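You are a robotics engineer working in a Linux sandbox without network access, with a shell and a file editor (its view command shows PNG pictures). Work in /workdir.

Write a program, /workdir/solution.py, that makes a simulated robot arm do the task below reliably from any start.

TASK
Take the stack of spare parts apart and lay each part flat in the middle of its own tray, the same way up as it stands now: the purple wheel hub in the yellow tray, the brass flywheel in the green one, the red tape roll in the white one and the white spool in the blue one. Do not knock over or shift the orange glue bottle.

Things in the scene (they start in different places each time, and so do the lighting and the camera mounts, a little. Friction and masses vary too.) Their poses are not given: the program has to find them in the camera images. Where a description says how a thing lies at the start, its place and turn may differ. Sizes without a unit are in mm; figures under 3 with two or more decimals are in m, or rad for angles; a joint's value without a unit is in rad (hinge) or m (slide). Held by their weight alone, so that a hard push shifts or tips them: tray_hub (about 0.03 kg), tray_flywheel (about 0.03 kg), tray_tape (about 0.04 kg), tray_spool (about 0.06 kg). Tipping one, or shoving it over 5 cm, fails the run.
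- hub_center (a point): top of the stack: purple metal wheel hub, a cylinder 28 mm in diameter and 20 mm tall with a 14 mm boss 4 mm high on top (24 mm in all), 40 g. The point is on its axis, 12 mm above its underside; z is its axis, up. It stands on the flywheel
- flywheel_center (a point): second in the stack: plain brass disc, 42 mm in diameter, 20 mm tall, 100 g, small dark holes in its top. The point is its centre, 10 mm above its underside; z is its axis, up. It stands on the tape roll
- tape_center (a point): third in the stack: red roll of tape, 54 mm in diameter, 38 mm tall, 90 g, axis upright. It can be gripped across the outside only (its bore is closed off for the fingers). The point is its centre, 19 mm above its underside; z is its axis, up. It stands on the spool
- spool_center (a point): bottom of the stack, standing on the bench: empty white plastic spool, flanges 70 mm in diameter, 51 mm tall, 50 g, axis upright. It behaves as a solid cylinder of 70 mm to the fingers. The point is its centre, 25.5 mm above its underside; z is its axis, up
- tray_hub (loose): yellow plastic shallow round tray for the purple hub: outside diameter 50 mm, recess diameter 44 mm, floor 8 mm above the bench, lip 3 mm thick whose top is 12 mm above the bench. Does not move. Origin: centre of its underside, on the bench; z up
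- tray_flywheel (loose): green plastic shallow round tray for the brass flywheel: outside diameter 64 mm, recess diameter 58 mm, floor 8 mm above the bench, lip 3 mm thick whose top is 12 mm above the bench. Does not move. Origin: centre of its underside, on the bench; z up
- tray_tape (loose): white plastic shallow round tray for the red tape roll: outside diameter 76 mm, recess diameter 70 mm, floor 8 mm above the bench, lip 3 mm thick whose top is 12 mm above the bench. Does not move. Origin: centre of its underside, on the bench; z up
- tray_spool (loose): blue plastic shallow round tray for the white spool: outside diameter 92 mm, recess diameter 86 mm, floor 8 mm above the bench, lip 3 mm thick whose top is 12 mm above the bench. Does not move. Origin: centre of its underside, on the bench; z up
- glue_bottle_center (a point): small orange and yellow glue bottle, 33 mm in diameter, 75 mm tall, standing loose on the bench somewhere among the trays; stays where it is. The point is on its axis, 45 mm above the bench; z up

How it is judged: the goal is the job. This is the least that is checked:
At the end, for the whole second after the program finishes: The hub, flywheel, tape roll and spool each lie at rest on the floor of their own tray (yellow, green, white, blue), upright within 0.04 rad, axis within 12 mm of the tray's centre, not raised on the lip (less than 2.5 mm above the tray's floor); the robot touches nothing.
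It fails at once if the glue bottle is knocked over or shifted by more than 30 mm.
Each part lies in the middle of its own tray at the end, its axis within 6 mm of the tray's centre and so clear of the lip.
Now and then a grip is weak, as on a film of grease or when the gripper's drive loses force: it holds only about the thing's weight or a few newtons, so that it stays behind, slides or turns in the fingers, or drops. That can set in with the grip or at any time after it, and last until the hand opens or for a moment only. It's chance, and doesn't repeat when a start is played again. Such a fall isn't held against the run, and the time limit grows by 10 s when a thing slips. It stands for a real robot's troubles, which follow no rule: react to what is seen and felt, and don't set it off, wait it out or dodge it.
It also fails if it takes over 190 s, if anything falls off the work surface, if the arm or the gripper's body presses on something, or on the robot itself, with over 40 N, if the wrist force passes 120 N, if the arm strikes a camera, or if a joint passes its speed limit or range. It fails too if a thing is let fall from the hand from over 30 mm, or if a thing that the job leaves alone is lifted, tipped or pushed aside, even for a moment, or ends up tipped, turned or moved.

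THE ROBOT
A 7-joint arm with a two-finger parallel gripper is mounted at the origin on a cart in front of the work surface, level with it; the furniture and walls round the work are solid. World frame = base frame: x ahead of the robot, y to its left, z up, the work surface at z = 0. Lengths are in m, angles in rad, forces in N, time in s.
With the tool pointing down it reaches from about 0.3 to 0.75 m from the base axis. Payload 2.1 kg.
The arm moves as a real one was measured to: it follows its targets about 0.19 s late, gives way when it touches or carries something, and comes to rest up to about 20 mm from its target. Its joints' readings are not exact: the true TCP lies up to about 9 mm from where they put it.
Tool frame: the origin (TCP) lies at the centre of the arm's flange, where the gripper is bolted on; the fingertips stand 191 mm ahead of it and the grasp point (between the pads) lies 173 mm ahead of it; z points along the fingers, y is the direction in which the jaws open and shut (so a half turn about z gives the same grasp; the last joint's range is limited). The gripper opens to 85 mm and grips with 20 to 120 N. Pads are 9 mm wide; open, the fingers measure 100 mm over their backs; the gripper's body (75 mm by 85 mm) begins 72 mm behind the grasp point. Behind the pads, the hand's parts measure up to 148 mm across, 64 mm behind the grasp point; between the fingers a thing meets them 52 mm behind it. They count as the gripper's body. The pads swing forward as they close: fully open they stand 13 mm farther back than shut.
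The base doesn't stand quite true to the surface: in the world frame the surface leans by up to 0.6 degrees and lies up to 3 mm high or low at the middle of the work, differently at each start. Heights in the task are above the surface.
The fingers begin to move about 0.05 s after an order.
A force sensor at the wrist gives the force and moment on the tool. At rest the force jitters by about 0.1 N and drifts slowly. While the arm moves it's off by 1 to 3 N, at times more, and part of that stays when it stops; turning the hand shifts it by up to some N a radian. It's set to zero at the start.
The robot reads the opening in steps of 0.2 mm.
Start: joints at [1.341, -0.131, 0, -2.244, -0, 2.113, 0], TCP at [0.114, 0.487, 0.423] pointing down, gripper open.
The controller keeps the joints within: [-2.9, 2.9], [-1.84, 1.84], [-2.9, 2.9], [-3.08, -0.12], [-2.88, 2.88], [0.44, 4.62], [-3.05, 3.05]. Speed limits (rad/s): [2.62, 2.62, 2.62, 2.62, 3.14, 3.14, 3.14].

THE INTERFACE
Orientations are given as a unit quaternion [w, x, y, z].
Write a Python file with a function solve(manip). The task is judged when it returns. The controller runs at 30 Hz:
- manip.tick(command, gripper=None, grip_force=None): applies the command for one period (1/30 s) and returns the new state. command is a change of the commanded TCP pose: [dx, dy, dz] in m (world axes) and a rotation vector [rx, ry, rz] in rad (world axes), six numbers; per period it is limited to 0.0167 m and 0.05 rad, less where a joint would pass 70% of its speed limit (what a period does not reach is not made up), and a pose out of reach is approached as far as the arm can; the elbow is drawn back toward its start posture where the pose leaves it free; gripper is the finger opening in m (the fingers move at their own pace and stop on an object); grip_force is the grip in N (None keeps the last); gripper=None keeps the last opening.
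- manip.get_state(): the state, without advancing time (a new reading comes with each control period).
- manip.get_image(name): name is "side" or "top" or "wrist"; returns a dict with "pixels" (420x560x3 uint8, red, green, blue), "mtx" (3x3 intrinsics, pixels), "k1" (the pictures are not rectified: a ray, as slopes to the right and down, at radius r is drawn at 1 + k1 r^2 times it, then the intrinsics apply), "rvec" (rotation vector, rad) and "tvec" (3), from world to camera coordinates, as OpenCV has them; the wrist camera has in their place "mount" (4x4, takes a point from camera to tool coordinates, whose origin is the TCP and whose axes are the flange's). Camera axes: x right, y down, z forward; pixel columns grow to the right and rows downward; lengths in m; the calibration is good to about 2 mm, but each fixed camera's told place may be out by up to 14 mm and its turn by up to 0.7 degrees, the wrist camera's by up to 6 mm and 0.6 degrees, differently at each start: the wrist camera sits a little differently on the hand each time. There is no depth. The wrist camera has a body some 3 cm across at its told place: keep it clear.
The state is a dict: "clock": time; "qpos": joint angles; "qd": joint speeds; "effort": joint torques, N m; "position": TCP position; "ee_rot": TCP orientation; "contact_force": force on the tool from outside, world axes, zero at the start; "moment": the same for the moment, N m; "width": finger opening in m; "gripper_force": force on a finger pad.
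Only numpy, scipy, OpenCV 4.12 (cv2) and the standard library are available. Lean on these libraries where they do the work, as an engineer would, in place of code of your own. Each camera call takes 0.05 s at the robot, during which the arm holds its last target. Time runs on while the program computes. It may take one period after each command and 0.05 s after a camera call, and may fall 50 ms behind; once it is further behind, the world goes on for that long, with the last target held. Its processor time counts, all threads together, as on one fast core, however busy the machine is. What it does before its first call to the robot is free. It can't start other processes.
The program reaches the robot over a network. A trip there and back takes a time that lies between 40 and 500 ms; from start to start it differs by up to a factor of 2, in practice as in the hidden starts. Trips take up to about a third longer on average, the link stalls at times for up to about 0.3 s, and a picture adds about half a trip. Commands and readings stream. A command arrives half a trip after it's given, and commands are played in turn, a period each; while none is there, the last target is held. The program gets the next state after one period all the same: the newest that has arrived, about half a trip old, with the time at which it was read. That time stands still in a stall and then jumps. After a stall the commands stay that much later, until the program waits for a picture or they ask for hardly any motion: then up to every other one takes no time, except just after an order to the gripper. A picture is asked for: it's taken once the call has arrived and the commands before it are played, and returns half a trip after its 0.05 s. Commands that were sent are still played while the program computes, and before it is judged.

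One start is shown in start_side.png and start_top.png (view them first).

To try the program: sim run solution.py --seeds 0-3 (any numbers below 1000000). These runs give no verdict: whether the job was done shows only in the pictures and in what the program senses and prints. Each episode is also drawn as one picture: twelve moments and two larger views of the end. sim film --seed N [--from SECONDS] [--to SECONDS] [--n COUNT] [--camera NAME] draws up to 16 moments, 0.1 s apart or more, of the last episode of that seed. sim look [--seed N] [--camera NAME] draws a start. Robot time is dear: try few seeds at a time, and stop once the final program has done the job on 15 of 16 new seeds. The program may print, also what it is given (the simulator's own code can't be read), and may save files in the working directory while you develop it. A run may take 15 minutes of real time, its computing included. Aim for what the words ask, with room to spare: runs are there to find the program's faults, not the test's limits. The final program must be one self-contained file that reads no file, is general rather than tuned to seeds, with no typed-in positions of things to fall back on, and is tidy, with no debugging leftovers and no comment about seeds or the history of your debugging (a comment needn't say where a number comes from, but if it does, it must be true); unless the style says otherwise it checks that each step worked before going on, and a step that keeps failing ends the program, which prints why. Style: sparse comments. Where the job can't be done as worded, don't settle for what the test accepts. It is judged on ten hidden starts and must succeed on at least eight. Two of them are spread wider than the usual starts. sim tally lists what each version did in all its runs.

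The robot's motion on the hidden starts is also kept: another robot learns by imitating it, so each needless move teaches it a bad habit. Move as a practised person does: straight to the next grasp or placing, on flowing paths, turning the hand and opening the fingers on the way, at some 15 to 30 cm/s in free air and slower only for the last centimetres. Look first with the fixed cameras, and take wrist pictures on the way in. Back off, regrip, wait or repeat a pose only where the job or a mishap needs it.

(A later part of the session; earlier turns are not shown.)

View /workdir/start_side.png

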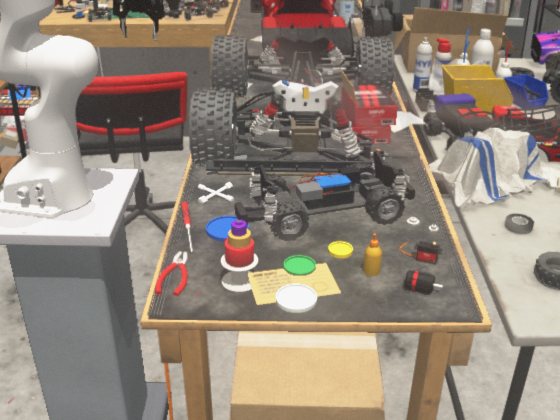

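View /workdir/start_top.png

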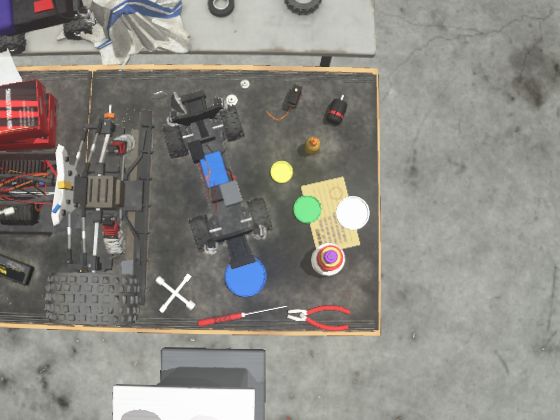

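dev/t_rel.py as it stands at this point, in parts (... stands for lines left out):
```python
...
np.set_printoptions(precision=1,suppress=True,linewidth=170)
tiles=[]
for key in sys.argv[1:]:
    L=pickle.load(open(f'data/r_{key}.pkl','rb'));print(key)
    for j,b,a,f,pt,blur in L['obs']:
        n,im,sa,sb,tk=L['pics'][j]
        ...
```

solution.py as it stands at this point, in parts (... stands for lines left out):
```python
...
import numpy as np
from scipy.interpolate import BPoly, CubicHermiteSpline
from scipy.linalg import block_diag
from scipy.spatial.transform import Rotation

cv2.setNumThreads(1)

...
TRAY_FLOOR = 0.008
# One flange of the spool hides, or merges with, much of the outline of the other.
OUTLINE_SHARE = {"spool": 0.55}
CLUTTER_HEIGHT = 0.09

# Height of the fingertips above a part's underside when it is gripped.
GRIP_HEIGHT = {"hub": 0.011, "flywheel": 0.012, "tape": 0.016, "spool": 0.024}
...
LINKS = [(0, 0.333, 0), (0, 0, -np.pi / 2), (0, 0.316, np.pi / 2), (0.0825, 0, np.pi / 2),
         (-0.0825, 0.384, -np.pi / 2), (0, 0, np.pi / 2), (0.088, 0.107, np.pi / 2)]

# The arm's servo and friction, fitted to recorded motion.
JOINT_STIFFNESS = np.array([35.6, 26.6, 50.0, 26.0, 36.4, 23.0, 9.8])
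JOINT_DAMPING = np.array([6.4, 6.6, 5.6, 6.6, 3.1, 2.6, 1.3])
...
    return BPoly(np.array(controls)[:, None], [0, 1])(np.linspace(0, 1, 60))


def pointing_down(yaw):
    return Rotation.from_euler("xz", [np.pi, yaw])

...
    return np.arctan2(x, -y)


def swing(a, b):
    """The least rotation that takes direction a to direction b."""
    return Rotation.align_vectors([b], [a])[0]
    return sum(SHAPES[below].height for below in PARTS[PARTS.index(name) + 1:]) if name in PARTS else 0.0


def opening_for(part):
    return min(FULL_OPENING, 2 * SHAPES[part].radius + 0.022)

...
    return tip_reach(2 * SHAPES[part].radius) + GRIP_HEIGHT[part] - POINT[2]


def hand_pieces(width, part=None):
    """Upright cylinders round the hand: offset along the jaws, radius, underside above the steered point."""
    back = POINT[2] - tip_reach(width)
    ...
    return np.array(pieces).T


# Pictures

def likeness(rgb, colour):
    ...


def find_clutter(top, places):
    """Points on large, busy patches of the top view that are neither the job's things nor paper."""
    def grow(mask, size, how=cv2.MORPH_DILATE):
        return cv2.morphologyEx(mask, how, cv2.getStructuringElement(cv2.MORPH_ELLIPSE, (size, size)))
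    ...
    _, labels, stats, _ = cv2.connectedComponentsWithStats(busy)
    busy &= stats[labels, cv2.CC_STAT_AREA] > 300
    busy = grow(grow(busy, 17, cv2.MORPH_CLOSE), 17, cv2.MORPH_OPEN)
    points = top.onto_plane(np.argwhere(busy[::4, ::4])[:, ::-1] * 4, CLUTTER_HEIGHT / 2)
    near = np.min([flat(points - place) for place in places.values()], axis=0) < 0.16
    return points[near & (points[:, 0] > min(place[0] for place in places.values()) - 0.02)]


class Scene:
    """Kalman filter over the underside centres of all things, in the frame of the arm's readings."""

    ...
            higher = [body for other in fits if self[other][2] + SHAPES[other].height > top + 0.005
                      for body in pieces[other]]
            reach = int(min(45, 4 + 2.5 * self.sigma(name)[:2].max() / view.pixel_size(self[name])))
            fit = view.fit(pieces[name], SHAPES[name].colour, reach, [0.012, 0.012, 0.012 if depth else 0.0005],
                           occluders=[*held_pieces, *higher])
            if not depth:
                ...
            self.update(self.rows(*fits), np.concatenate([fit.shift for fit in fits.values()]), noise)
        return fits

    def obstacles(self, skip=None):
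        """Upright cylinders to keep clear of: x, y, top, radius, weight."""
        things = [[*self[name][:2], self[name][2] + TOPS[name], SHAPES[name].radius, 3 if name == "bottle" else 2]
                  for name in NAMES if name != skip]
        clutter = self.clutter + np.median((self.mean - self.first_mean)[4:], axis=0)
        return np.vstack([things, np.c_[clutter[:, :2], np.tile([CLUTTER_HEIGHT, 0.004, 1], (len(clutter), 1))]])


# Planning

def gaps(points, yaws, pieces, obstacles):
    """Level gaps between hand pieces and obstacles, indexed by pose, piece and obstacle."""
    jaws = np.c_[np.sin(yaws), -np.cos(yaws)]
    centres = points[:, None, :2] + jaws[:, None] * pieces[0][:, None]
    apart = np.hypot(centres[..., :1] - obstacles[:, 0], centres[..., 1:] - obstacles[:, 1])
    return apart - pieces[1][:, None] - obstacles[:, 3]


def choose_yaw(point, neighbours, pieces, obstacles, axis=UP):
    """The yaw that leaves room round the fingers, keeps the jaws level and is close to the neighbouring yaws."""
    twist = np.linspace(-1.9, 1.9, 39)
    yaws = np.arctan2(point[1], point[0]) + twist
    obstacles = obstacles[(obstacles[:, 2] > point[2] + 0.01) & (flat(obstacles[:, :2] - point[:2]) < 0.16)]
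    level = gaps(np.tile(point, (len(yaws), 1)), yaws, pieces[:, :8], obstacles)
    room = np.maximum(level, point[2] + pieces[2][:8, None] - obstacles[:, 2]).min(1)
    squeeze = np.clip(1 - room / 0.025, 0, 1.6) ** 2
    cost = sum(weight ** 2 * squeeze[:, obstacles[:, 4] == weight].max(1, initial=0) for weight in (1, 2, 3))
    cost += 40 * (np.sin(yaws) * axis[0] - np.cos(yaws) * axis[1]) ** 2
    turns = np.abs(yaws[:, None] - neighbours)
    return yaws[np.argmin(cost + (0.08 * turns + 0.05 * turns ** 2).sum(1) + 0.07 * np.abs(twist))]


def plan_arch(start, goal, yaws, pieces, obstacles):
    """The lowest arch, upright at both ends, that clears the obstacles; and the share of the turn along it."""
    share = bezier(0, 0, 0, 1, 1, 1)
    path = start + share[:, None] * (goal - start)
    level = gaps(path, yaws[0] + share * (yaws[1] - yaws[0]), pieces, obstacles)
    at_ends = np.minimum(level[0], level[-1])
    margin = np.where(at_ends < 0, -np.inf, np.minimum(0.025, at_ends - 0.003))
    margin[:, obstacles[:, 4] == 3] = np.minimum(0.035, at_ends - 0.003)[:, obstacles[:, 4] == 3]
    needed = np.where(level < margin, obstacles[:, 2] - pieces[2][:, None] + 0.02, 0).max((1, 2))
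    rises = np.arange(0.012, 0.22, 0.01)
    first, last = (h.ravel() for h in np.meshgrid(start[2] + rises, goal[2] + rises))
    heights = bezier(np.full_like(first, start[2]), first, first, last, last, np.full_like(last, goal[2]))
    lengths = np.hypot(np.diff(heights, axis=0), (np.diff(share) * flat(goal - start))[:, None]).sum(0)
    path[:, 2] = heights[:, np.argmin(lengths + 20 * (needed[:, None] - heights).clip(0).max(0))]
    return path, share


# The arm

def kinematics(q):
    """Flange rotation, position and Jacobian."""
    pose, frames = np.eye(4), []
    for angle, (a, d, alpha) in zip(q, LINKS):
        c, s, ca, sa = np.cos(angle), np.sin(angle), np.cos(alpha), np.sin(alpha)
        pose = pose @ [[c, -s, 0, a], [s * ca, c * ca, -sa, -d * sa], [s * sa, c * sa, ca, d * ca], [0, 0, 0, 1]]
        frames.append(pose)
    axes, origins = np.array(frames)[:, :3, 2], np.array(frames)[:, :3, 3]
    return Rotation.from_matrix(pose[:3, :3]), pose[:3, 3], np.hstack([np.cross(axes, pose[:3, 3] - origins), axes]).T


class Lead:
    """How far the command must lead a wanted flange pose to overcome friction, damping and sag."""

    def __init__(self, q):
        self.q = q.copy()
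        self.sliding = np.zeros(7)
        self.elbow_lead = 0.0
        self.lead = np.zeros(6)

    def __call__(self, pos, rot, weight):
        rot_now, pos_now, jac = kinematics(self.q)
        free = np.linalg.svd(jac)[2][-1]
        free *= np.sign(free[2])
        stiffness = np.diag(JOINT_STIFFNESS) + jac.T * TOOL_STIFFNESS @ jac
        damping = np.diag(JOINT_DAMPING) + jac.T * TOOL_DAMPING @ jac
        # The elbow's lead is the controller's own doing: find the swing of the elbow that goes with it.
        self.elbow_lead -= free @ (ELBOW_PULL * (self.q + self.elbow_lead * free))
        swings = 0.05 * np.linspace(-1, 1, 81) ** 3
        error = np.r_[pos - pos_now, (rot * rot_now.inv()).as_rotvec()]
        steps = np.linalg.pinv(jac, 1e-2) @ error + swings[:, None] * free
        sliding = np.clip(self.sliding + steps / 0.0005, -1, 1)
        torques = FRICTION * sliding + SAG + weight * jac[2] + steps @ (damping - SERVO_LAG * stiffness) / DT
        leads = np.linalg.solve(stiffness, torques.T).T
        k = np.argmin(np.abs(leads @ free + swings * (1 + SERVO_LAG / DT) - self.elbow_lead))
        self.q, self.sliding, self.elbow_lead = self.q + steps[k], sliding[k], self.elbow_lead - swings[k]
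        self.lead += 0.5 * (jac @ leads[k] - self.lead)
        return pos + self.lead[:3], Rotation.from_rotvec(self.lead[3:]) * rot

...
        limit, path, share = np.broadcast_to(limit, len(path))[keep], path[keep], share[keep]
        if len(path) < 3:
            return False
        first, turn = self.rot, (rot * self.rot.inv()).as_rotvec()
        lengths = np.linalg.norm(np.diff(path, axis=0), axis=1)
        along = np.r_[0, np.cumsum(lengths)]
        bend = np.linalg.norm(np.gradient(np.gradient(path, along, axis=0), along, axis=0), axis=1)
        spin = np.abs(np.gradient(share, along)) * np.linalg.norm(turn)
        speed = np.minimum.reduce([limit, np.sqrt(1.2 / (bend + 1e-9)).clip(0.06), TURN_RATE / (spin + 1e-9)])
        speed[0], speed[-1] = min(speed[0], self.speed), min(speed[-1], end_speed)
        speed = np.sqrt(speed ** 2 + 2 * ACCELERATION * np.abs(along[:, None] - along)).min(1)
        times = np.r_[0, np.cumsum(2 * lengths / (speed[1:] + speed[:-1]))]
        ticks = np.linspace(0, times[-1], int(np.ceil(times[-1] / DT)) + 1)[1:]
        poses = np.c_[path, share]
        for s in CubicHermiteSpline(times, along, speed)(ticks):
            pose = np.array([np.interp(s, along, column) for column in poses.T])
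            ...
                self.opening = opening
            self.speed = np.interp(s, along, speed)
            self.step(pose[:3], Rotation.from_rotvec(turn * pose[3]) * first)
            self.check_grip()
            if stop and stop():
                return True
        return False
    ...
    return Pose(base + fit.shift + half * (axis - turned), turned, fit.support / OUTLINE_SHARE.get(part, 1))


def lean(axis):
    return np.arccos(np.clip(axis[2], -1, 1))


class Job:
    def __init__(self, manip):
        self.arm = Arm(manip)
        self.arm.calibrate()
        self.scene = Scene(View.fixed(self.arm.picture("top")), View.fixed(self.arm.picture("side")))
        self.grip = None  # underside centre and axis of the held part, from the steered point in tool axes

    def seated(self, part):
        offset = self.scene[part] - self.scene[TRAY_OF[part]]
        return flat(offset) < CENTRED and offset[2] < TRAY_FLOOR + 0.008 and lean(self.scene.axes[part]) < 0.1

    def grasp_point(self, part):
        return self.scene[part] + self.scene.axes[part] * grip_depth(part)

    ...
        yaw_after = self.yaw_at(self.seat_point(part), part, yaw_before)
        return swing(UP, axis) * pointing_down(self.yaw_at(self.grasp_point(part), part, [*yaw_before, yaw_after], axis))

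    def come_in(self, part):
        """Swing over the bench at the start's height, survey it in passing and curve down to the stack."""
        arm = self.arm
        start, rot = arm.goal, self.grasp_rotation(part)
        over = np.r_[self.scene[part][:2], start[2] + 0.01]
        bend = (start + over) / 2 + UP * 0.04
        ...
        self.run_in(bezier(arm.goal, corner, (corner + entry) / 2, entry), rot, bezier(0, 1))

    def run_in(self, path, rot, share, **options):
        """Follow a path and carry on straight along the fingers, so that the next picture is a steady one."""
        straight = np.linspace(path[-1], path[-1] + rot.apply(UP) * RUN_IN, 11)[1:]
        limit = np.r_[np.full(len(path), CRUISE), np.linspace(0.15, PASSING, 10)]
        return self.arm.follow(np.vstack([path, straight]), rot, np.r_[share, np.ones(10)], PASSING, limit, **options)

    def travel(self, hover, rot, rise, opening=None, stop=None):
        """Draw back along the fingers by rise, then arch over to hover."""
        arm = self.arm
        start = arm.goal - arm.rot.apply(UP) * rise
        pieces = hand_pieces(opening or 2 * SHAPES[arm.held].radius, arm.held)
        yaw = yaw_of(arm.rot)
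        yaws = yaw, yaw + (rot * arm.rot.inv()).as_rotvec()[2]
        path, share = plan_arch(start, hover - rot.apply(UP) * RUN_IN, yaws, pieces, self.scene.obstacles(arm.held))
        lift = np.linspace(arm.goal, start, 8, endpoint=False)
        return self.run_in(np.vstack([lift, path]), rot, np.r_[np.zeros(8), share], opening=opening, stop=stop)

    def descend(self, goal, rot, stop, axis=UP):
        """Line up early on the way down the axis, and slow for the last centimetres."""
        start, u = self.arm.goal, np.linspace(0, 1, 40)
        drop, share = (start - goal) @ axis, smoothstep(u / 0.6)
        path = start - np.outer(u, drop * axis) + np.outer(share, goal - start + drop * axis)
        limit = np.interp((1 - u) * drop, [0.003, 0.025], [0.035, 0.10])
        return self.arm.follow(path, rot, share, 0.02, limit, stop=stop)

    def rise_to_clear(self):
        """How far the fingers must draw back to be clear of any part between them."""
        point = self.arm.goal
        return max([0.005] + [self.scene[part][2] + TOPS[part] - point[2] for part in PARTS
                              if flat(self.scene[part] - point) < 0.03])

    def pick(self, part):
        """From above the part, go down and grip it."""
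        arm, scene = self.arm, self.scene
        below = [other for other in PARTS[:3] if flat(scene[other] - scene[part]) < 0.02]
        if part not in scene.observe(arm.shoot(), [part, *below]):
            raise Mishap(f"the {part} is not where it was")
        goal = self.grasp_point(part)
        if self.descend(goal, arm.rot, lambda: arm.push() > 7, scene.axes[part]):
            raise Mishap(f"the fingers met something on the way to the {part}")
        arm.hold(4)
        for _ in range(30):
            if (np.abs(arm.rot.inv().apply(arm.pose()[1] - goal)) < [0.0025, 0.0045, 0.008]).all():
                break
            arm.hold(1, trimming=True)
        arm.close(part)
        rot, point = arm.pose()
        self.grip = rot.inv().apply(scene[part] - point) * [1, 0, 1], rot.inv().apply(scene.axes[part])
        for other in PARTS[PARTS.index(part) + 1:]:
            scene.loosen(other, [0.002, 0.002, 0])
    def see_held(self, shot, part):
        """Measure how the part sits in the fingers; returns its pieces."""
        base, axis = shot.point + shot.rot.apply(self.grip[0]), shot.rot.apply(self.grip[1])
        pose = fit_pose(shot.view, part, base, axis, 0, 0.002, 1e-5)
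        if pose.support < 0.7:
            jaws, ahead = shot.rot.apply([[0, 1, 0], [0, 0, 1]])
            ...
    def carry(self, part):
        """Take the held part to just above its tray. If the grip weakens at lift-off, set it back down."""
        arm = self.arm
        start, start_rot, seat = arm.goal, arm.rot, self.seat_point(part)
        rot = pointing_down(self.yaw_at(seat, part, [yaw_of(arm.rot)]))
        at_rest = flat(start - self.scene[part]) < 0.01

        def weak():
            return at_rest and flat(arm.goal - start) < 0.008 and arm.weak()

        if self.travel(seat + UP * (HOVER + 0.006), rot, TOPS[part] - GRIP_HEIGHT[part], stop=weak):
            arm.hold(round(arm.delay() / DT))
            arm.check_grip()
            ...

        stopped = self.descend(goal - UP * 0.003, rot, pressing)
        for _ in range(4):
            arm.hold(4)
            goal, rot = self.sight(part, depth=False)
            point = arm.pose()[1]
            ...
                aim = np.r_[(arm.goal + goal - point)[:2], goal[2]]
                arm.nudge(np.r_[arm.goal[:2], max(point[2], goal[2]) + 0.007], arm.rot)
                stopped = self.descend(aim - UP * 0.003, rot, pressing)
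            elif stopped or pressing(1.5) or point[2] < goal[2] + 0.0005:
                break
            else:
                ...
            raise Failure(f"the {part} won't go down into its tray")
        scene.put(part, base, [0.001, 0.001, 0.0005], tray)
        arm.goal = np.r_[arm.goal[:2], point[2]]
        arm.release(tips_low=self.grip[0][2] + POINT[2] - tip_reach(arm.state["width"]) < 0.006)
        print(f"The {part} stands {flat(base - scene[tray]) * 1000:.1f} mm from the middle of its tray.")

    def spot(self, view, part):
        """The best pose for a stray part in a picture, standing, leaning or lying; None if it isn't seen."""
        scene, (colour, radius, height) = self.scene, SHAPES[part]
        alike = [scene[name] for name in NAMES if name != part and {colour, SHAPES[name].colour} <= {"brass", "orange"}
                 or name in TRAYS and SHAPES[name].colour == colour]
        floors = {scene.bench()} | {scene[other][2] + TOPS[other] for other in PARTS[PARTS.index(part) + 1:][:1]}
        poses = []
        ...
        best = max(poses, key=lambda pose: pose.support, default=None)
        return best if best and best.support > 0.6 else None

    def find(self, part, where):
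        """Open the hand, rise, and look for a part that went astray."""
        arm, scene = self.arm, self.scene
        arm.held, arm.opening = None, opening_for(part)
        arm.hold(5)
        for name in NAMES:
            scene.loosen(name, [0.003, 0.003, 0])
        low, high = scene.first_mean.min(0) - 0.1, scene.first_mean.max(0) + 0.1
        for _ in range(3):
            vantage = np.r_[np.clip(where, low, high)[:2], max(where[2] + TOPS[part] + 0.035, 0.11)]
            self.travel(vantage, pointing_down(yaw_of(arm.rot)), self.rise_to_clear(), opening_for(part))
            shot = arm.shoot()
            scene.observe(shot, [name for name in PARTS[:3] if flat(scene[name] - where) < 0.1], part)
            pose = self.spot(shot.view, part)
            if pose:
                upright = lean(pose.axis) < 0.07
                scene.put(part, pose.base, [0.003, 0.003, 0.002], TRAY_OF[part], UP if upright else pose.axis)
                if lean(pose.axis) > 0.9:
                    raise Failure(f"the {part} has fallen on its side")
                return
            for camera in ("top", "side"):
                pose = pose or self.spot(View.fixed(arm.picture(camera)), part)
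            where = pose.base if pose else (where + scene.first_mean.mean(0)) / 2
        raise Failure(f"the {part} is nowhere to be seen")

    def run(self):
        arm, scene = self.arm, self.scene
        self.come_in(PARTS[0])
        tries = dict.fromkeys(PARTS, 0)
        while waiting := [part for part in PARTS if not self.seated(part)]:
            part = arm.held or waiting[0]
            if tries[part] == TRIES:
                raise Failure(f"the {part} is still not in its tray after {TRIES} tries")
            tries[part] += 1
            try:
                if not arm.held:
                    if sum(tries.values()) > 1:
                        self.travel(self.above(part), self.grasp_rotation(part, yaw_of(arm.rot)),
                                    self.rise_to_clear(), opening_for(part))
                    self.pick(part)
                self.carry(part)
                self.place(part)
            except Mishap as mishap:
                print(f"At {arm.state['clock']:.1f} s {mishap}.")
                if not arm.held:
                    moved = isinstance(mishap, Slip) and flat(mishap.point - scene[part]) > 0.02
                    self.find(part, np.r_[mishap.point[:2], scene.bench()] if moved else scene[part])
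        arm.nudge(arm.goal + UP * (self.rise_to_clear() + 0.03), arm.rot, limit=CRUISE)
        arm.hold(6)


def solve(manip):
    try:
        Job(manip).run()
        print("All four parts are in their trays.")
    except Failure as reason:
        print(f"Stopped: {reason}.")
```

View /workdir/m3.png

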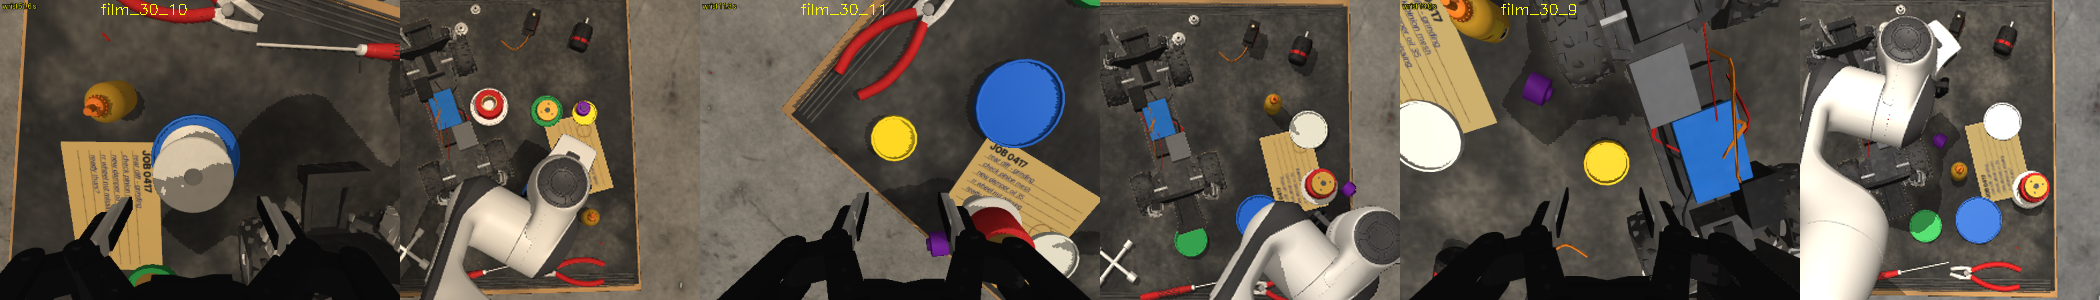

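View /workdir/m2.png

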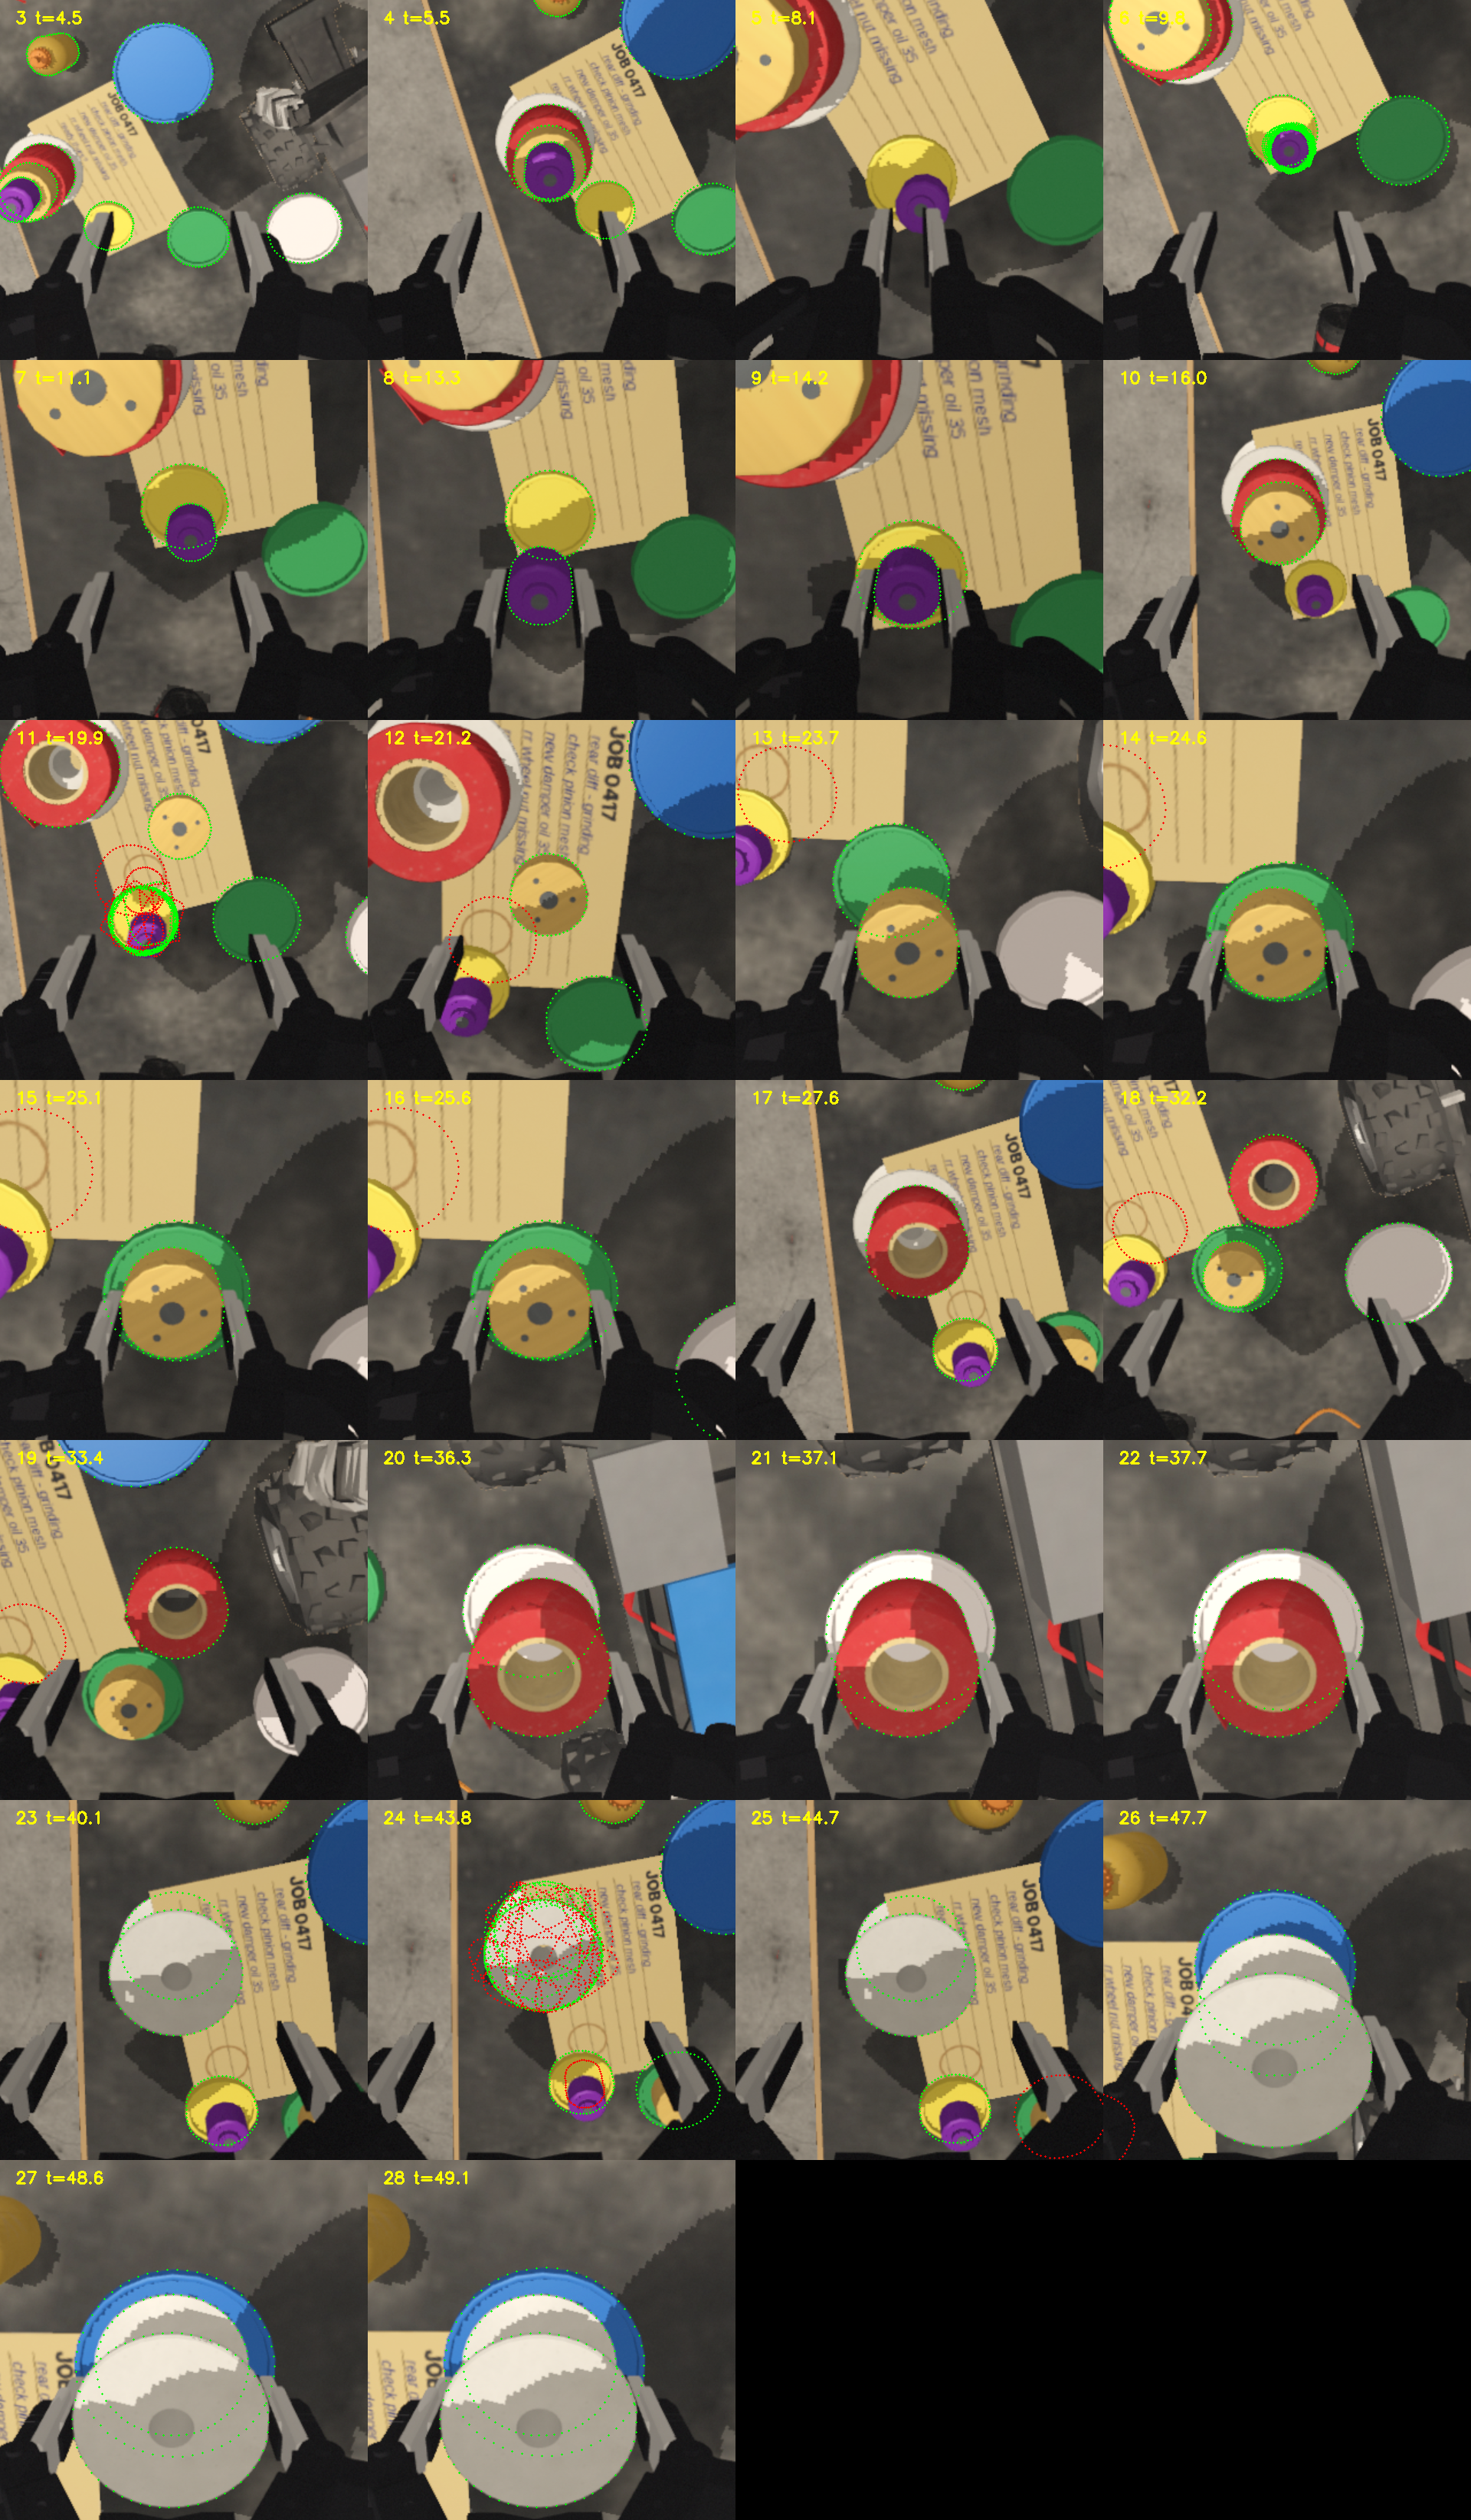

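```bash
cd /workdir; cp solution.py dev/v1.py; python3 - <<'E'
s=open('solution.py').read()
def rep(a,b,n=1):
    global s
    assert s.count(a)>=1,a
    s=s.replace(a,b)
def between(a,b,new):
    global s
    i=s.index(a);j=s.index(b,i);s=s[:i]+new+s[j:]
rep("import Rotation\n","import Rotation, Slerp\n")
rep("CLUTTER_HEIGHT = 0.09\n","CLUTTER_HEIGHT, FAR_CLUTTER_HEIGHT = 0.09, 0.25\nLYING = 0.9\n")
rep("# The arm's servo","""JOINT_RANGE = np.array([[-2.9, -1.84, -2.9, -3.08, -2.88, 0.44, -3.05], [2.9, 1.84, 2.9, -0.12, 2.88, 4.62, 3.05]])

# The arm's servo""")
between("def pointing_down(","def swing(",'''def lean(axis):
    return np.arccos(np.clip(axis[2], -1, 1))


def about_z(angle):
    return Rotation.from_rotvec(np.multiply.outer(angle, UP))


def pointing_down(yaw):
    return about_z(yaw) * Rotation.from_rotvec([np.pi, 0, 0])


def yaw_of(rot):
    jaws = rot.apply([0, 1, 0])
    return np.arctan2(jaws[..., 0], -jaws[..., 1])


def turning(first, last, share):
    """Rotations from first to last that never wind the wrist round the back."""
    yaws = np.array([yaw_of(first), yaw_of(last)])
    tilts = about_z(-yaws) * Rotation.concatenate([first, last])
    return about_z(np.interp(share, [0, 1], yaws)) * Slerp([0, 1], tilts)(np.clip(share, 0, 1))


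''')
between("def hand_pieces(","# Pictures",'''def hand_pieces(width):
    """Short cylinders round the hand: underside centre from the steered point in tool axes, and radius."""
    back = POINT[2] - tip_reach(width)
    finger = [(width / 2 + 0.004, back, 0.006), (width / 2 + 0.008, back + 0.02, 0.010),
              (width / 2 + 0.014, back + 0.042, 0.017), (width / 4 + 0.033, 0.068, 0.021)]
    body = [(0, 0, -0.10, 0.045), (0, 0, -0.19, 0.06), (0, 0, -0.28, 0.09), (-0.082, 0, -0.16, 0.04)]
    return np.array([(0, side * y, -up, r) for y, up, r in finger for side in (-1, 1)] + body)


''')
between("    near = np.min([flat(points - place)","class Scene",'''    distance = np.min([flat(points - place) for place in places.values()], axis=0)
    points[:, 2] = np.where(distance < 0.2, CLUTTER_HEIGHT, FAR_CLUTTER_HEIGHT)
    return points[(distance < 0.35) & (points[:, 0] > min(place[0] for place in places.values()) - 0.02)]


''')
rep('"""Points on large, busy patches of the top view that are neither the job\'s things nor paper."""','"""Points, with a cautious height, on busy patches of the top view that are neither the job\'s things nor paper."""')
rep("busy[::4, ::4])[:, ::-1] * 4","busy[::5, ::5])[:, ::-1] * 5")
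between("    def obstacles(self","# The arm\n",'''    def obstacles(self, skip=None):
        """Upright cylinders to keep clear of: x, y, top, radius, importance."""
        things = [[*self[name][:2], self[name][2] + TOPS[name], SHAPES[name].radius, 3 if name == "bottle" else 2]
                  for name in NAMES if name != skip]
        clutter = self.clutter + np.median((self.mean - self.first_mean)[len(PARTS):], axis=0)
        return np.vstack([things, np.c_[clutter, np.tile([0.005, 1], (len(clutter), 1))]])


# Planning

def kinematics(q):
    """Flange rotation, position and Jacobian."""
    pose, frames = np.eye(4), []
    for angle, (a, d, alpha) in zip(q, LINKS):
        c, s, ca, sa = np.cos(angle), np.sin(angle), np.cos(alpha), np.sin(alpha)
        pose = pose @ [[c, -s, 0, a], [s * ca, c * ca, -sa, -d * sa], [s * sa, c * sa, ca, d * ca], [0, 0, 0, 1]]
        frames.append(pose)
    axes, origins = np.array(frames)[:, :3, 2], np.array(frames)[:, :3, 3]
    return Rotation.from_matrix(pose[:3, :3]), pose[:3, 3], np.hstack([np.cross(axes, pose[:3, 3] - origins), axes]).T


def reachable(point, rot):
    """Whether the arm can take a pose without stretching out, folding up or nearing a joint's limit."""
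    azimuth = np.arctan2(point[1], point[0])
    q = np.array([azimuth, 0.4, 0, -2.0, 0, 2.4, azimuth - yaw_of(rot)])
    for _ in range(15):
        rot_now, pos_now, jac = kinematics(q)
        error = np.r_[point - rot.apply(POINT) - pos_now, (rot * rot_now.inv()).as_rotvec()]
        pull = -10 * ELBOW_PULL * q * (np.arange(7) == 2)
        q += np.clip(pull + np.linalg.pinv(jac, 1e-2) @ (error - jac @ pull), -0.4, 0.4)
    return (np.abs(error).max() < 0.003 and q[3] < -0.8 and flat(point - rot.apply(UP) * 0.3) > 0.3
            and (q > JOINT_RANGE[0] + 0.2).all() and (q < JOINT_RANGE[1] - 0.2).all())


def gaps(points, rots, pieces, obstacles):
    """Level gaps by pose, hand piece and obstacle; and the pieces' undersides above the steered point."""
    matrices = rots.as_matrix()
    offsets = pieces[:, :3] @ matrices.transpose(0, 2, 1)
    x, y = (points[..., None, :2] + offsets[..., :2]).transpose(2, 0, 1)[..., None].astype(np.float32)
    ox, oy, _, radius, _ = obstacles.T.astype(np.float32)
    level = np.sqrt((x - ox) ** 2 + (y - oy) ** 2) - radius - pieces[:, 3:].astype(np.float32)
    return level, (offsets[..., 2] - flat(matrices[:, :, 2])[:, None] * pieces[:, 3])[..., None]


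def yaws_at(point):
    return np.arctan2(point[1], point[0]) + np.linspace(-1.9, 1.9, 39)


def choose(point, rots, neighbours, pieces, obstacles, penalty=0.0):
    """The rotation that leaves room round the hand, keeps the jaws level and is close to the neighbouring yaws.

    Returns it with the part of its cost that isn't wrist motion, which is infinite if out of reach.
    """
    obstacles = obstacles[flat(obstacles[:, :2] - point[:2]) < 0.16 + 0.3 * flat(rots.apply(UP)).max()]
    level, underside = gaps(point, rots, pieces, obstacles)
    room = np.maximum(level, point[2] + underside - obstacles[:, 2] + 0.015 * (obstacles[:, 2] < point[2])).min(1)
    squeeze = np.clip(1 - room / 0.025, 0, 1.6) ** 2
    risk = sum(weight ** 2 * squeeze[:, obstacles[:, 4] == weight].max(1, initial=0) for weight in (1, 2, 3)) + penalty
    yaws = yaw_of(rots)
    turns = np.abs(yaws[:, None] - neighbours)
    effort = (0.08 * turns + 0.05 * turns ** 2).sum(1) + 0.07 * np.abs(yaws - np.arctan2(point[1], point[0]))
    order = np.argsort(risk + effort)
    for k in order:
        if flat(rots[k].apply(UP)) < 0.1 or reachable(point, rots[k]):
            return rots[k], risk[k]
    return rots[order[0]], np.inf


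def plan_arch(start, goal, rots, pieces, obstacles):
    """The lowest arch, upright at both ends, that clears the obstacles; and the share of the turn along it."""
    share = bezier(0, 0, 0, 1, 1, 1)
    path = start + share[:, None] * (goal - start)
    near = 0.15 + 0.3 * max(flat(rot.apply(UP)) for rot in rots)
    obstacles = obstacles[flat(obstacles[:, None, :2] - path[::4, :2]).min(1) < near]
    level, underside = gaps(path, turning(*rots, share), pieces, obstacles)
    at_ends = np.minimum(level[0], level[-1])
    margin = np.minimum(np.where(obstacles[:, 4] == 3, 0.035, 0.025), at_ends - 0.003)
    margin[(at_ends < 0) & (obstacles[:, 4] < 3)] = -np.inf
    needed = np.where(level < margin, obstacles[:, 2] - underside + 0.02, 0).max((1, 2), initial=0)
    rises = np.arange(0.012, 0.22, 0.01)
    first, last = (h.ravel() for h in np.meshgrid(start[2] + rises, goal[2] + rises))
    heights = bezier(np.full_like(first, start[2]), first, first, last, last, np.full_like(last, goal[2]))
    lengths = np.hypot(np.diff(heights, axis=0), (np.diff(share) * flat(goal - start))[:, None]).sum(0)
    path[:, 2] = heights[:, np.argmin(lengths + 20 * (needed[:, None] - heights).clip(0).max(0))]
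    return path, share


''')
i=s.index("# The arm\n");j=s.index("class Lead:");s=s[:i]+"# The arm\n\n"+s[j:]
rep("        first, turn = self.rot, (rot * self.rot.inv()).as_rotvec()\n","        angle = max((rot * self.rot.inv()).magnitude(), abs(yaw_of(rot) - yaw_of(self.rot)))\n")
rep("* np.linalg.norm(turn)\n","* angle\n")
between("        poses = np.c_[path, share]","            self.check_grip()\n            if stop",'''        done = CubicHermiteSpline(times, along, speed)(ticks)
        *xyz, shares, speeds = (np.interp(done, along, column) for column in (*path.T, share, speed))
        rots = turning(self.rot, rot, shares)
        for k, point in enumerate(np.transpose(xyz)):
            if opening is not None and shares[k] > 0.3:
                self.opening = opening
            self.speed = speeds[k]
            self.step(point, rots[k])
''')
# observe: wide second search
between("            fit = view.fit(pieces[name]","        if fits:",'''            sigma, occluders = [0.012, 0.012, 0.012 if depth else 0.0005], [*held_pieces, *higher]
            fit = view.fit(pieces[name], SHAPES[name].colour, reach, sigma, occluders=occluders)
            least = (0.25 if name in wanted else 0.7) * OUTLINE_SHARE.get(name, 1)
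            if fit.support < least and name in wanted and depth:
                least = 0.45 * OUTLINE_SHARE.get(name, 1)
                fit = view.fit(pieces[name], SHAPES[name].colour, 100, [0.05, 0.05, 0.005], occluders=occluders)
                self.loosen(name, [0.03, 0.03, 0] if fit.support > least else 0)
            if not depth:
                ray = 0.1 * (self[name] - view.pos)
                fit = fit._replace(cov=fit.cov + np.outer(ray, ray))
            if fit.support > least:
                fits[name] = fit
                pieces[name] = [body + fit.shift for body in pieces[name]]
''')
rep('''def lean(axis):
    return np.arccos(np.clip(axis[2], -1, 1))


class Job''','''def flipped(part, pose):
    return pose._replace(base=pose.base + pose.axis * SHAPES[part].height, axis=-pose.axis)


def right_way_round(view, part, pose):
    """The hub and the flywheel show a dark hole in the middle of their top: point the axis at that end."""
    facing = pose if (view.pos - pose.base) @ pose.axis > 0 else flipped(part, pose)
    mark = np.vstack(bodies(part, 0 * UP, facing.axis))[:48] * 0.004 / SHAPES[part].radius
    mask = view.mask([mark + facing.base + facing.axis * TOPS[part]]) > 0
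    if mask.sum() < 8:
        return pose
    hole = 1 - likeness(view.rgb[mask][None], SHAPES[part].colour).mean()
    return facing if hole > 0.15 else flipped(part, facing)


class Job''')
between("    def grasp_point(self","    def come_in(",'''    def middle(self, part):
        return self.scene[part] + self.scene.axes[part] * SHAPES[part].height / 2

    def lying(self, part):
        return lean(self.scene.axes[part]) > LYING

    def grasp_point(self, part, rot):
        axis = self.scene.axes[part]
        if not self.lying(part):
            return self.scene[part] + axis * grip_depth(part)
        beyond = 0.003 + POINT[2] - tip_reach(2 * SHAPES[part].radius)
        return self.middle(part) + axis * 0.002 + rot.apply(UP) * beyond

    def above(self, part):
        half = extent(part, self.scene.axes[part]) + TOPS[part] - SHAPES[part].height
        return self.middle(part) + UP * (half + HOVER)

    def choose(self, part, point, rots, neighbours, penalty=0.0):
        return choose(point, rots, neighbours, hand_pieces(opening_for(part)), self.scene.obstacles(part), penalty)

    def grasp_rotation(self, part, back, *yaw_before):
        """Rotation that has the back of the hand toward back and the jaws across the part, with its risk."""
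        axis, seat = self.scene.axes[part], self.scene[TRAY_OF[part]] + UP * (TRAY_FLOOR + grip_depth(part))
        after, _ = self.choose(part, seat, pointing_down(yaws_at(seat)), yaw_before)
        point = self.grasp_point(part, swing(UP, back) * pointing_down(0))
        rots = swing(UP, back) * pointing_down(yaws_at(point))
        askew = 40 * (pointing_down(yaws_at(point)).apply([0, 1, 0]) @ axis) ** 2
        return self.choose(part, point, rots, [*yaw_before, yaw_of(after)], askew)

''')
rep("start, rot = arm.goal, self.grasp_rotation(part)","start, (rot, _) = arm.goal, self.grasp_rotation(part, UP)")
rep('''carry on straight along the fingers, so''','''carry on straight down, so''')
rep("path[-1] + rot.apply(UP) * RUN_IN","path[-1] - UP * RUN_IN")
between("    def travel(self","        arm.hold(4)\n        for _ in range(30)",'''    def travel(self, hover, rot, rise, opening=None, stop=None):
        """Lift straight by rise, then arch over to hover."""
        arm = self.arm
        start = arm.goal + UP * rise
        pieces = hand_pieces(opening or arm.held_width)
        if arm.held:
            pieces = np.vstack([pieces, np.r_[self.grip[0], SHAPES[arm.held].radius]])
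        path, share = plan_arch(start, hover + UP * RUN_IN, (arm.rot, rot), pieces, self.scene.obstacles(arm.held))
        lift = np.linspace(arm.goal, start, 8, endpoint=False)
        return self.run_in(np.vstack([lift, path]), rot, np.r_[np.zeros(8), share], opening=opening, stop=stop)

    def descend(self, goal, rot, stop):
        """Line up early on the way down, and slow for the last centimetres."""
        start, u = self.arm.goal, np.linspace(0, 1, 40)
        share = smoothstep(u / 0.6)
        path = start + np.c_[share, share, u] * (goal - start)
        limit = np.interp(path[:, 2] - goal[2], [0.003, 0.025], [0.035, 0.10])
        return self.arm.follow(path, rot, share, 0.02, limit, stop=stop)

    def rise_to_clear(self):
        """How far the fingers must rise to be clear of any part between them."""
        point = self.arm.goal
        return max([0.005] + [self.above(part)[2] - HOVER - point[2] for part in PARTS
                              if flat(self.middle(part) - point) < 0.03])

    def approach(self, part, rot):
        self.travel(self.above(part), rot, self.rise_to_clear(), opening_for(part))

    def locate(self, part):
        """Take a fresh look at the part below the hand, and at what it stands on."""
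        scene = self.scene
        below = [name for name in NAMES if name != "spool" and flat(scene[name] - scene[part]) < 0.02]
        if part not in scene.observe(self.arm.shoot(), [part, *below]):
            raise Mishap(f"the {part} is not where it was")

    def pick(self, part):
        """From above the part, go down and grip it."""
        arm, scene = self.arm, self.scene
        goal = self.grasp_point(part, arm.rot)
        if self.descend(goal, arm.rot, lambda: arm.push() > 7):
            raise Mishap(f"the fingers met something on the way to the {part}")
''')
rep("rot.inv().apply(scene[part] - point) * [1, 0, 1], rot.inv().apply(scene.axes[part])","rot.inv().apply(scene[part] - point) * [1, 0, 1], unit(rot.inv().apply(scene.axes[part]) * [1, 0, 1])")
rep("pose = fit_pose(shot.view, part, base, axis, 0, 0.002, 1e-5)","pose = fit_pose(shot.view, part, base, axis, 0, 0.002, 0.1 if flat(self.grip[1]) > 0.05 else 1e-5)")
between("        start, start_rot, seat = arm.goal","        def weak():",'''        start, start_rot, floor = arm.goal, arm.rot, self.scene[TRAY_OF[part]] + UP * TRAY_FLOOR
        rots = pointing_down(yaws_at(floor)) * swing(self.grip[1], -UP)
        rot, risk = self.choose(part, floor + UP * flat(self.grip[0][::-1]), rots, [yaw_of(arm.rot)])
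        if risk == np.inf:
            raise Failure(f"the tray is out of reach the way the {part} is held")
        at_rest = flat(start - self.middle(part)) < 0.015

''')
rep("if self.travel(seat + UP * (HOVER + 0.006), rot,","if self.travel(floor - rot.apply(self.grip[0]) + UP * (HOVER + 0.006), rot,")
rep("point[2] < goal[2] + 0.0005","point[2] < goal[2] + 0.002")
rep('arm.release(tips_low=self.grip[0][2] + POINT[2] - tip_reach(arm.state["width"]) < 0.006)','''tips = point + rot.apply(UP) * (tip_reach(arm.held_width) - POINT[2])
        arm.release(tips_low=tips[2] - 0.0045 * flat(rot.apply(UP)) < base[2] + 0.006)''')
rep("def opening_for(",'''def extent(part, axis):
    """Height of a part's middle above its lowest point."""
    return SHAPES[part].radius * flat(axis) + SHAPES[part].height / 2 * abs(axis[2])


def opening_for(''')
between("    def find(self","def solve(",'''    def find(self, part, where):
        """Open the hand, rise, and look for a part that went astray."""
        arm, scene = self.arm, self.scene
        arm.opening = opening_for(part)
        arm.hold(5)
        struck = [name for name in NAMES if flat(scene[name] - where) < 0.12]
        for name in struck:
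            scene.loosen(name, [0.006, 0.006, 0])
        low, high = scene.first_mean.min(0) - 0.1, scene.first_mean.max(0) + 0.1
        pose = None
        for _ in range(4):
            vantage = np.r_[np.clip(where, low, high)[:2], max(where[2] + TOPS[part] + 0.035, 0.11)]
            across = np.arctan(pose.axis[1] / pose.axis[0]) if pose and lean(pose.axis) > LYING else yaw_of(arm.rot)
            self.travel(vantage, pointing_down(across), self.rise_to_clear(), opening_for(part))
            shot = arm.shoot()
            scene.observe(shot, [name for name in struck if name != "spool"], part)
            pose = self.spot(shot.view, part)
            if pose and flat(pose.base - vantage) < 0.05:
                end_on = abs(unit(shot.view.pos - pose.base) @ pose.axis) > 0.17
                if end_on or part not in MARKED:
                    return self.record(part, pose, shot.view, where)
            for camera in ("top", "side"):
                pose = pose or self.spot(View.fixed(arm.picture(camera)), part)
            where = pose.base if pose else (where + scene.first_mean.mean(0)) / 2
        raise Failure(f"the {part} is nowhere to be seen")

    def record(self, part, pose, view, where):
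        """Decide which end of a found part is its top, and enter it in the scene."""
        if part in MARKED:
            pose = right_way_round(view, part, pose)
        elif lean(pose.axis) > LYING:
            known = self.scene.axes[part] if self.lying(part) else self.heading
            pose = pose if pose.axis @ known > 0 else flipped(part, pose)
            print(f"The {part}'s ends look alike; taking it to have toppled forward.")
        if lean(pose.axis) > np.pi - LYING:
            raise Failure(f"the {part} has landed upside down")
        axis = UP if lean(pose.axis) < 0.07 else pose.axis
        self.scene.put(part, pose.base, [0.003, 0.003, 0.002], TRAY_OF[part], axis)

    def turn_round(self, part):
        """Turn a lying part on the spot until its top points where the hand has room to lean."""
        arm, axis = self.arm, self.scene.axes[part]
        self.approach(part, self.grasp_rotation(part, UP, yaw_of(arm.rot))[0])
        self.locate(part)
        point, turns = self.grasp_point(part, arm.rot), about_z(yaws_at(self.middle(part)) - yaw_of(arm.rot))
        leaning, risk = self.choose(part, point, turns * swing(UP, unit(UP + axis)) * arm.rot, [yaw_of(arm.rot)])
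        if risk > CRAMPED:
            raise Failure(f"there is no room to stand the {part} up")
        self.pick(part)
        rot = pointing_down(yaw_of(leaning))
        self.travel(point + UP * 0.006, rot, 0.005)
        self.descend(point - UP * 0.001, rot, lambda: arm.push() > 4)
        arm.hold(8)
        self.scene.put(part, point + rot.apply(self.grip[0]), [0.004, 0.004, 0.001], TRAY_OF[part],
                       rot.apply(self.grip[1]))
        arm.release(tips_low=False)

    def fetch(self, part):
        """Bring the hand over a part. One that lies is taken with the hand leaning halfway toward its top."""
        for _ in range(2):
            axis = self.scene.axes[part]
            rot, risk = self.grasp_rotation(part, unit(UP + axis) if self.lying(part) else axis, yaw_of(self.arm.rot))
            if not self.lying(part):
                return self.approach(part, rot if risk < np.inf else pointing_down(yaw_of(rot)))
            if risk <= CRAMPED:
                return self.approach(part, rot)
            self.turn_round(part)
        raise Failure(f"there is no room to stand the {part} up")

    def run(self):
        arm, scene = self.arm, self.scene
        self.come_in(PARTS[0])
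        tries = dict.fromkeys(PARTS, 0)
        while waiting := [part for part in PARTS if not self.seated(part)]:
            part = arm.held or waiting[0]
            if tries[part] == TRIES:
                raise Failure(f"the {part} is still not in its tray after {TRIES} tries")
            tries[part] += 1
            try:
                if not arm.held:
                    if sum(tries.values()) > 1:
                        self.fetch(part)
                    self.locate(part)
                    if self.seated(part):
                        continue
                    self.pick(part)
                self.heading = scene[TRAY_OF[part]] - scene[part]
                self.carry(part)
                self.place(part)
            except Mishap as mishap:
                print(f"At {arm.state['clock']:.1f} s {mishap}.")
                if not arm.held:
                    moved = isinstance(mishap, Slip) and flat(mishap.point - scene[part]) > 0.02
                    self.find(part, np.r_[mishap.point[:2], scene.bench()] if moved else scene[part])
        arm.nudge(arm.goal + UP * (self.rise_to_clear() + 0.03), arm.rot, limit=CRUISE)
        arm.hold(6)


''')
rep("def record(self, part, pose, view, where)","def record(self, part, pose, view)");rep("self.record(part, pose, shot.view, where)","self.record(part, pose, shot.view)")
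rep("LYING = 0.9\n",'LYING = 0.9\nCRAMPED = 1.0\nMARKED = ("hub", "flywheel")\n')
rep("in tool axes\n\n    def seated","in tool axes\n        self.heading = None  # direction of the latest carry\n\n    def seated")
rep("alike = [scene[name] for name in NAMES if name != part and {colour, SHAPES[name].colour} <= {\"brass\", \"orange\"}\n                 or name in TRAYS and SHAPES[name].colour == colour]","alike = [scene[name] for name in LOOK_ALIKES.get(part, ())]")
rep("scene, (colour, radius, height) = self.scene, SHAPES[part]","scene, height = self.scene, SHAPES[part].height")
rep('MARKED = ("hub", "flywheel")\n','MARKED = ("hub", "flywheel")\nLOOK_ALIKES = {"flywheel": ("bottle", "hub tray"), "spool": ("tape tray",)}\n')
open('solution.py','w').write(s)
E
python3 - <<'E'
import pickle,sys,numpy as np,time
from solution import *
np.set_printoptions(precision=2,suppress=True,linewidth=170)
for key,i in [('2086444',-1),('2110951',-1)]:
    L=pickle.load(open(f'data/r_{key}.pkl','rb'));j=len(L['pics'])-1;f=[x for x in L['fits'] if x[0]==j][0];r=Rotation.from_rotvec(f[1]).inv();v=View(L['pics'][j][1],r,-r.apply(f[2]))
    job=Job.__new__(Job);job.scene=Scene(View.fixed(L['pics'][1][1]),View.fixed(L['pics'][2][1]));job.scene.mean=L['obs'][-1][2].copy()
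    p=job.spot(v,'hub');q=right_way_round(v,'hub',p);print(p,q,unit(v.pos-p.base)@p.axis)
    job.scene.put('hub',q.base,.003,'hub tray',q.axis);t=time.time();r,k=job.grasp_rotation('hub',unit(UP+q.axis),0.);print(r.as_matrix(),k,time.time()-t)
for x,y in[(.42,-.15),(.42,-.38),(.55,-.3),(.7,-.2),(.65,-.38)]:
    p=np.array([x,y,.02]);print(p,[''.join('x' if reachable(p,about_z(yw)*Rotation.from_rotvec([0,s*.785,0])*pointing_down(0)) else '.' for yw in yaws_at(p)) for s in(1,-1)])
E
```

```text
Pose(base=array([ 0.57, -0.23,  0.01]), axis=array([ 0.45,  0.89, -0.03]), support=np.float64(0.8555555555555555)) Pose(base=array([ 0.57, -0.23,  0.01]), axis=array([ 0.45,  0.89, -0.03]), support=np.float64(0.8555555555555555)) 0.16832276389131356
[[ 0.28  0.9  -0.32]
 [ 0.64 -0.43 -0.64]
 [-0.72 -0.02 -0.7 ]] 2.608305754251654 0.014705896377563477
Pose(base=array([ 0.5 , -0.44,  0.02]), axis=array([ 0.68,  0.72, -0.15]), support=np.float64(0.8111111111111111)) Pose(base=array([ 0.51, -0.43,  0.02]), axis=array([-0.68, -0.72,  0.15]), support=np.float64(0.8111111111111111)) -0.19931454580909055
[[ 0.46  0.76  0.45]
 [ 0.6  -0.64  0.48]
 [ 0.65  0.05 -0.76]] 1.656562405960911 0.009538412094116211
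[ 0.42 -0.15  0.02] ['xxxxxxxxxxxxxxxxxxxxxxxxxxxxxxxxxxxxxxx', 'xxxxxxxxxxxxx.............xxxxxxxxxxxxx']
[ 0.42 -0.38  0.02] ['xxxxxxxxxxxxxxxxx.....xxxxxxxxxxxxxxxxx', 'xxxxxxxxxxxxxxxxxxxxxxxxxxxxxxxxxxxxxxx']
[ 0.55 -0.3   0.02] ['xxxxxxxxxxx.................xxxxxxxxxxx', 'xxxxxxxxxxxxxxxxxxxxxxxxxxxxxxxxxxxxxxx']
[ 0.7  -0.2   0.02] ['xxxxx.............................xxxxx', '..xxxxxxxxxxxxxxxxxxxxxxxxxxxxxxxxxxx..']
[ 0.65 -0.38  0.02] ['xxxx...............................xxxx', '...xxxxxxxxxxxxxxxxxxxxxxxxxxxxxxxxx...']
```

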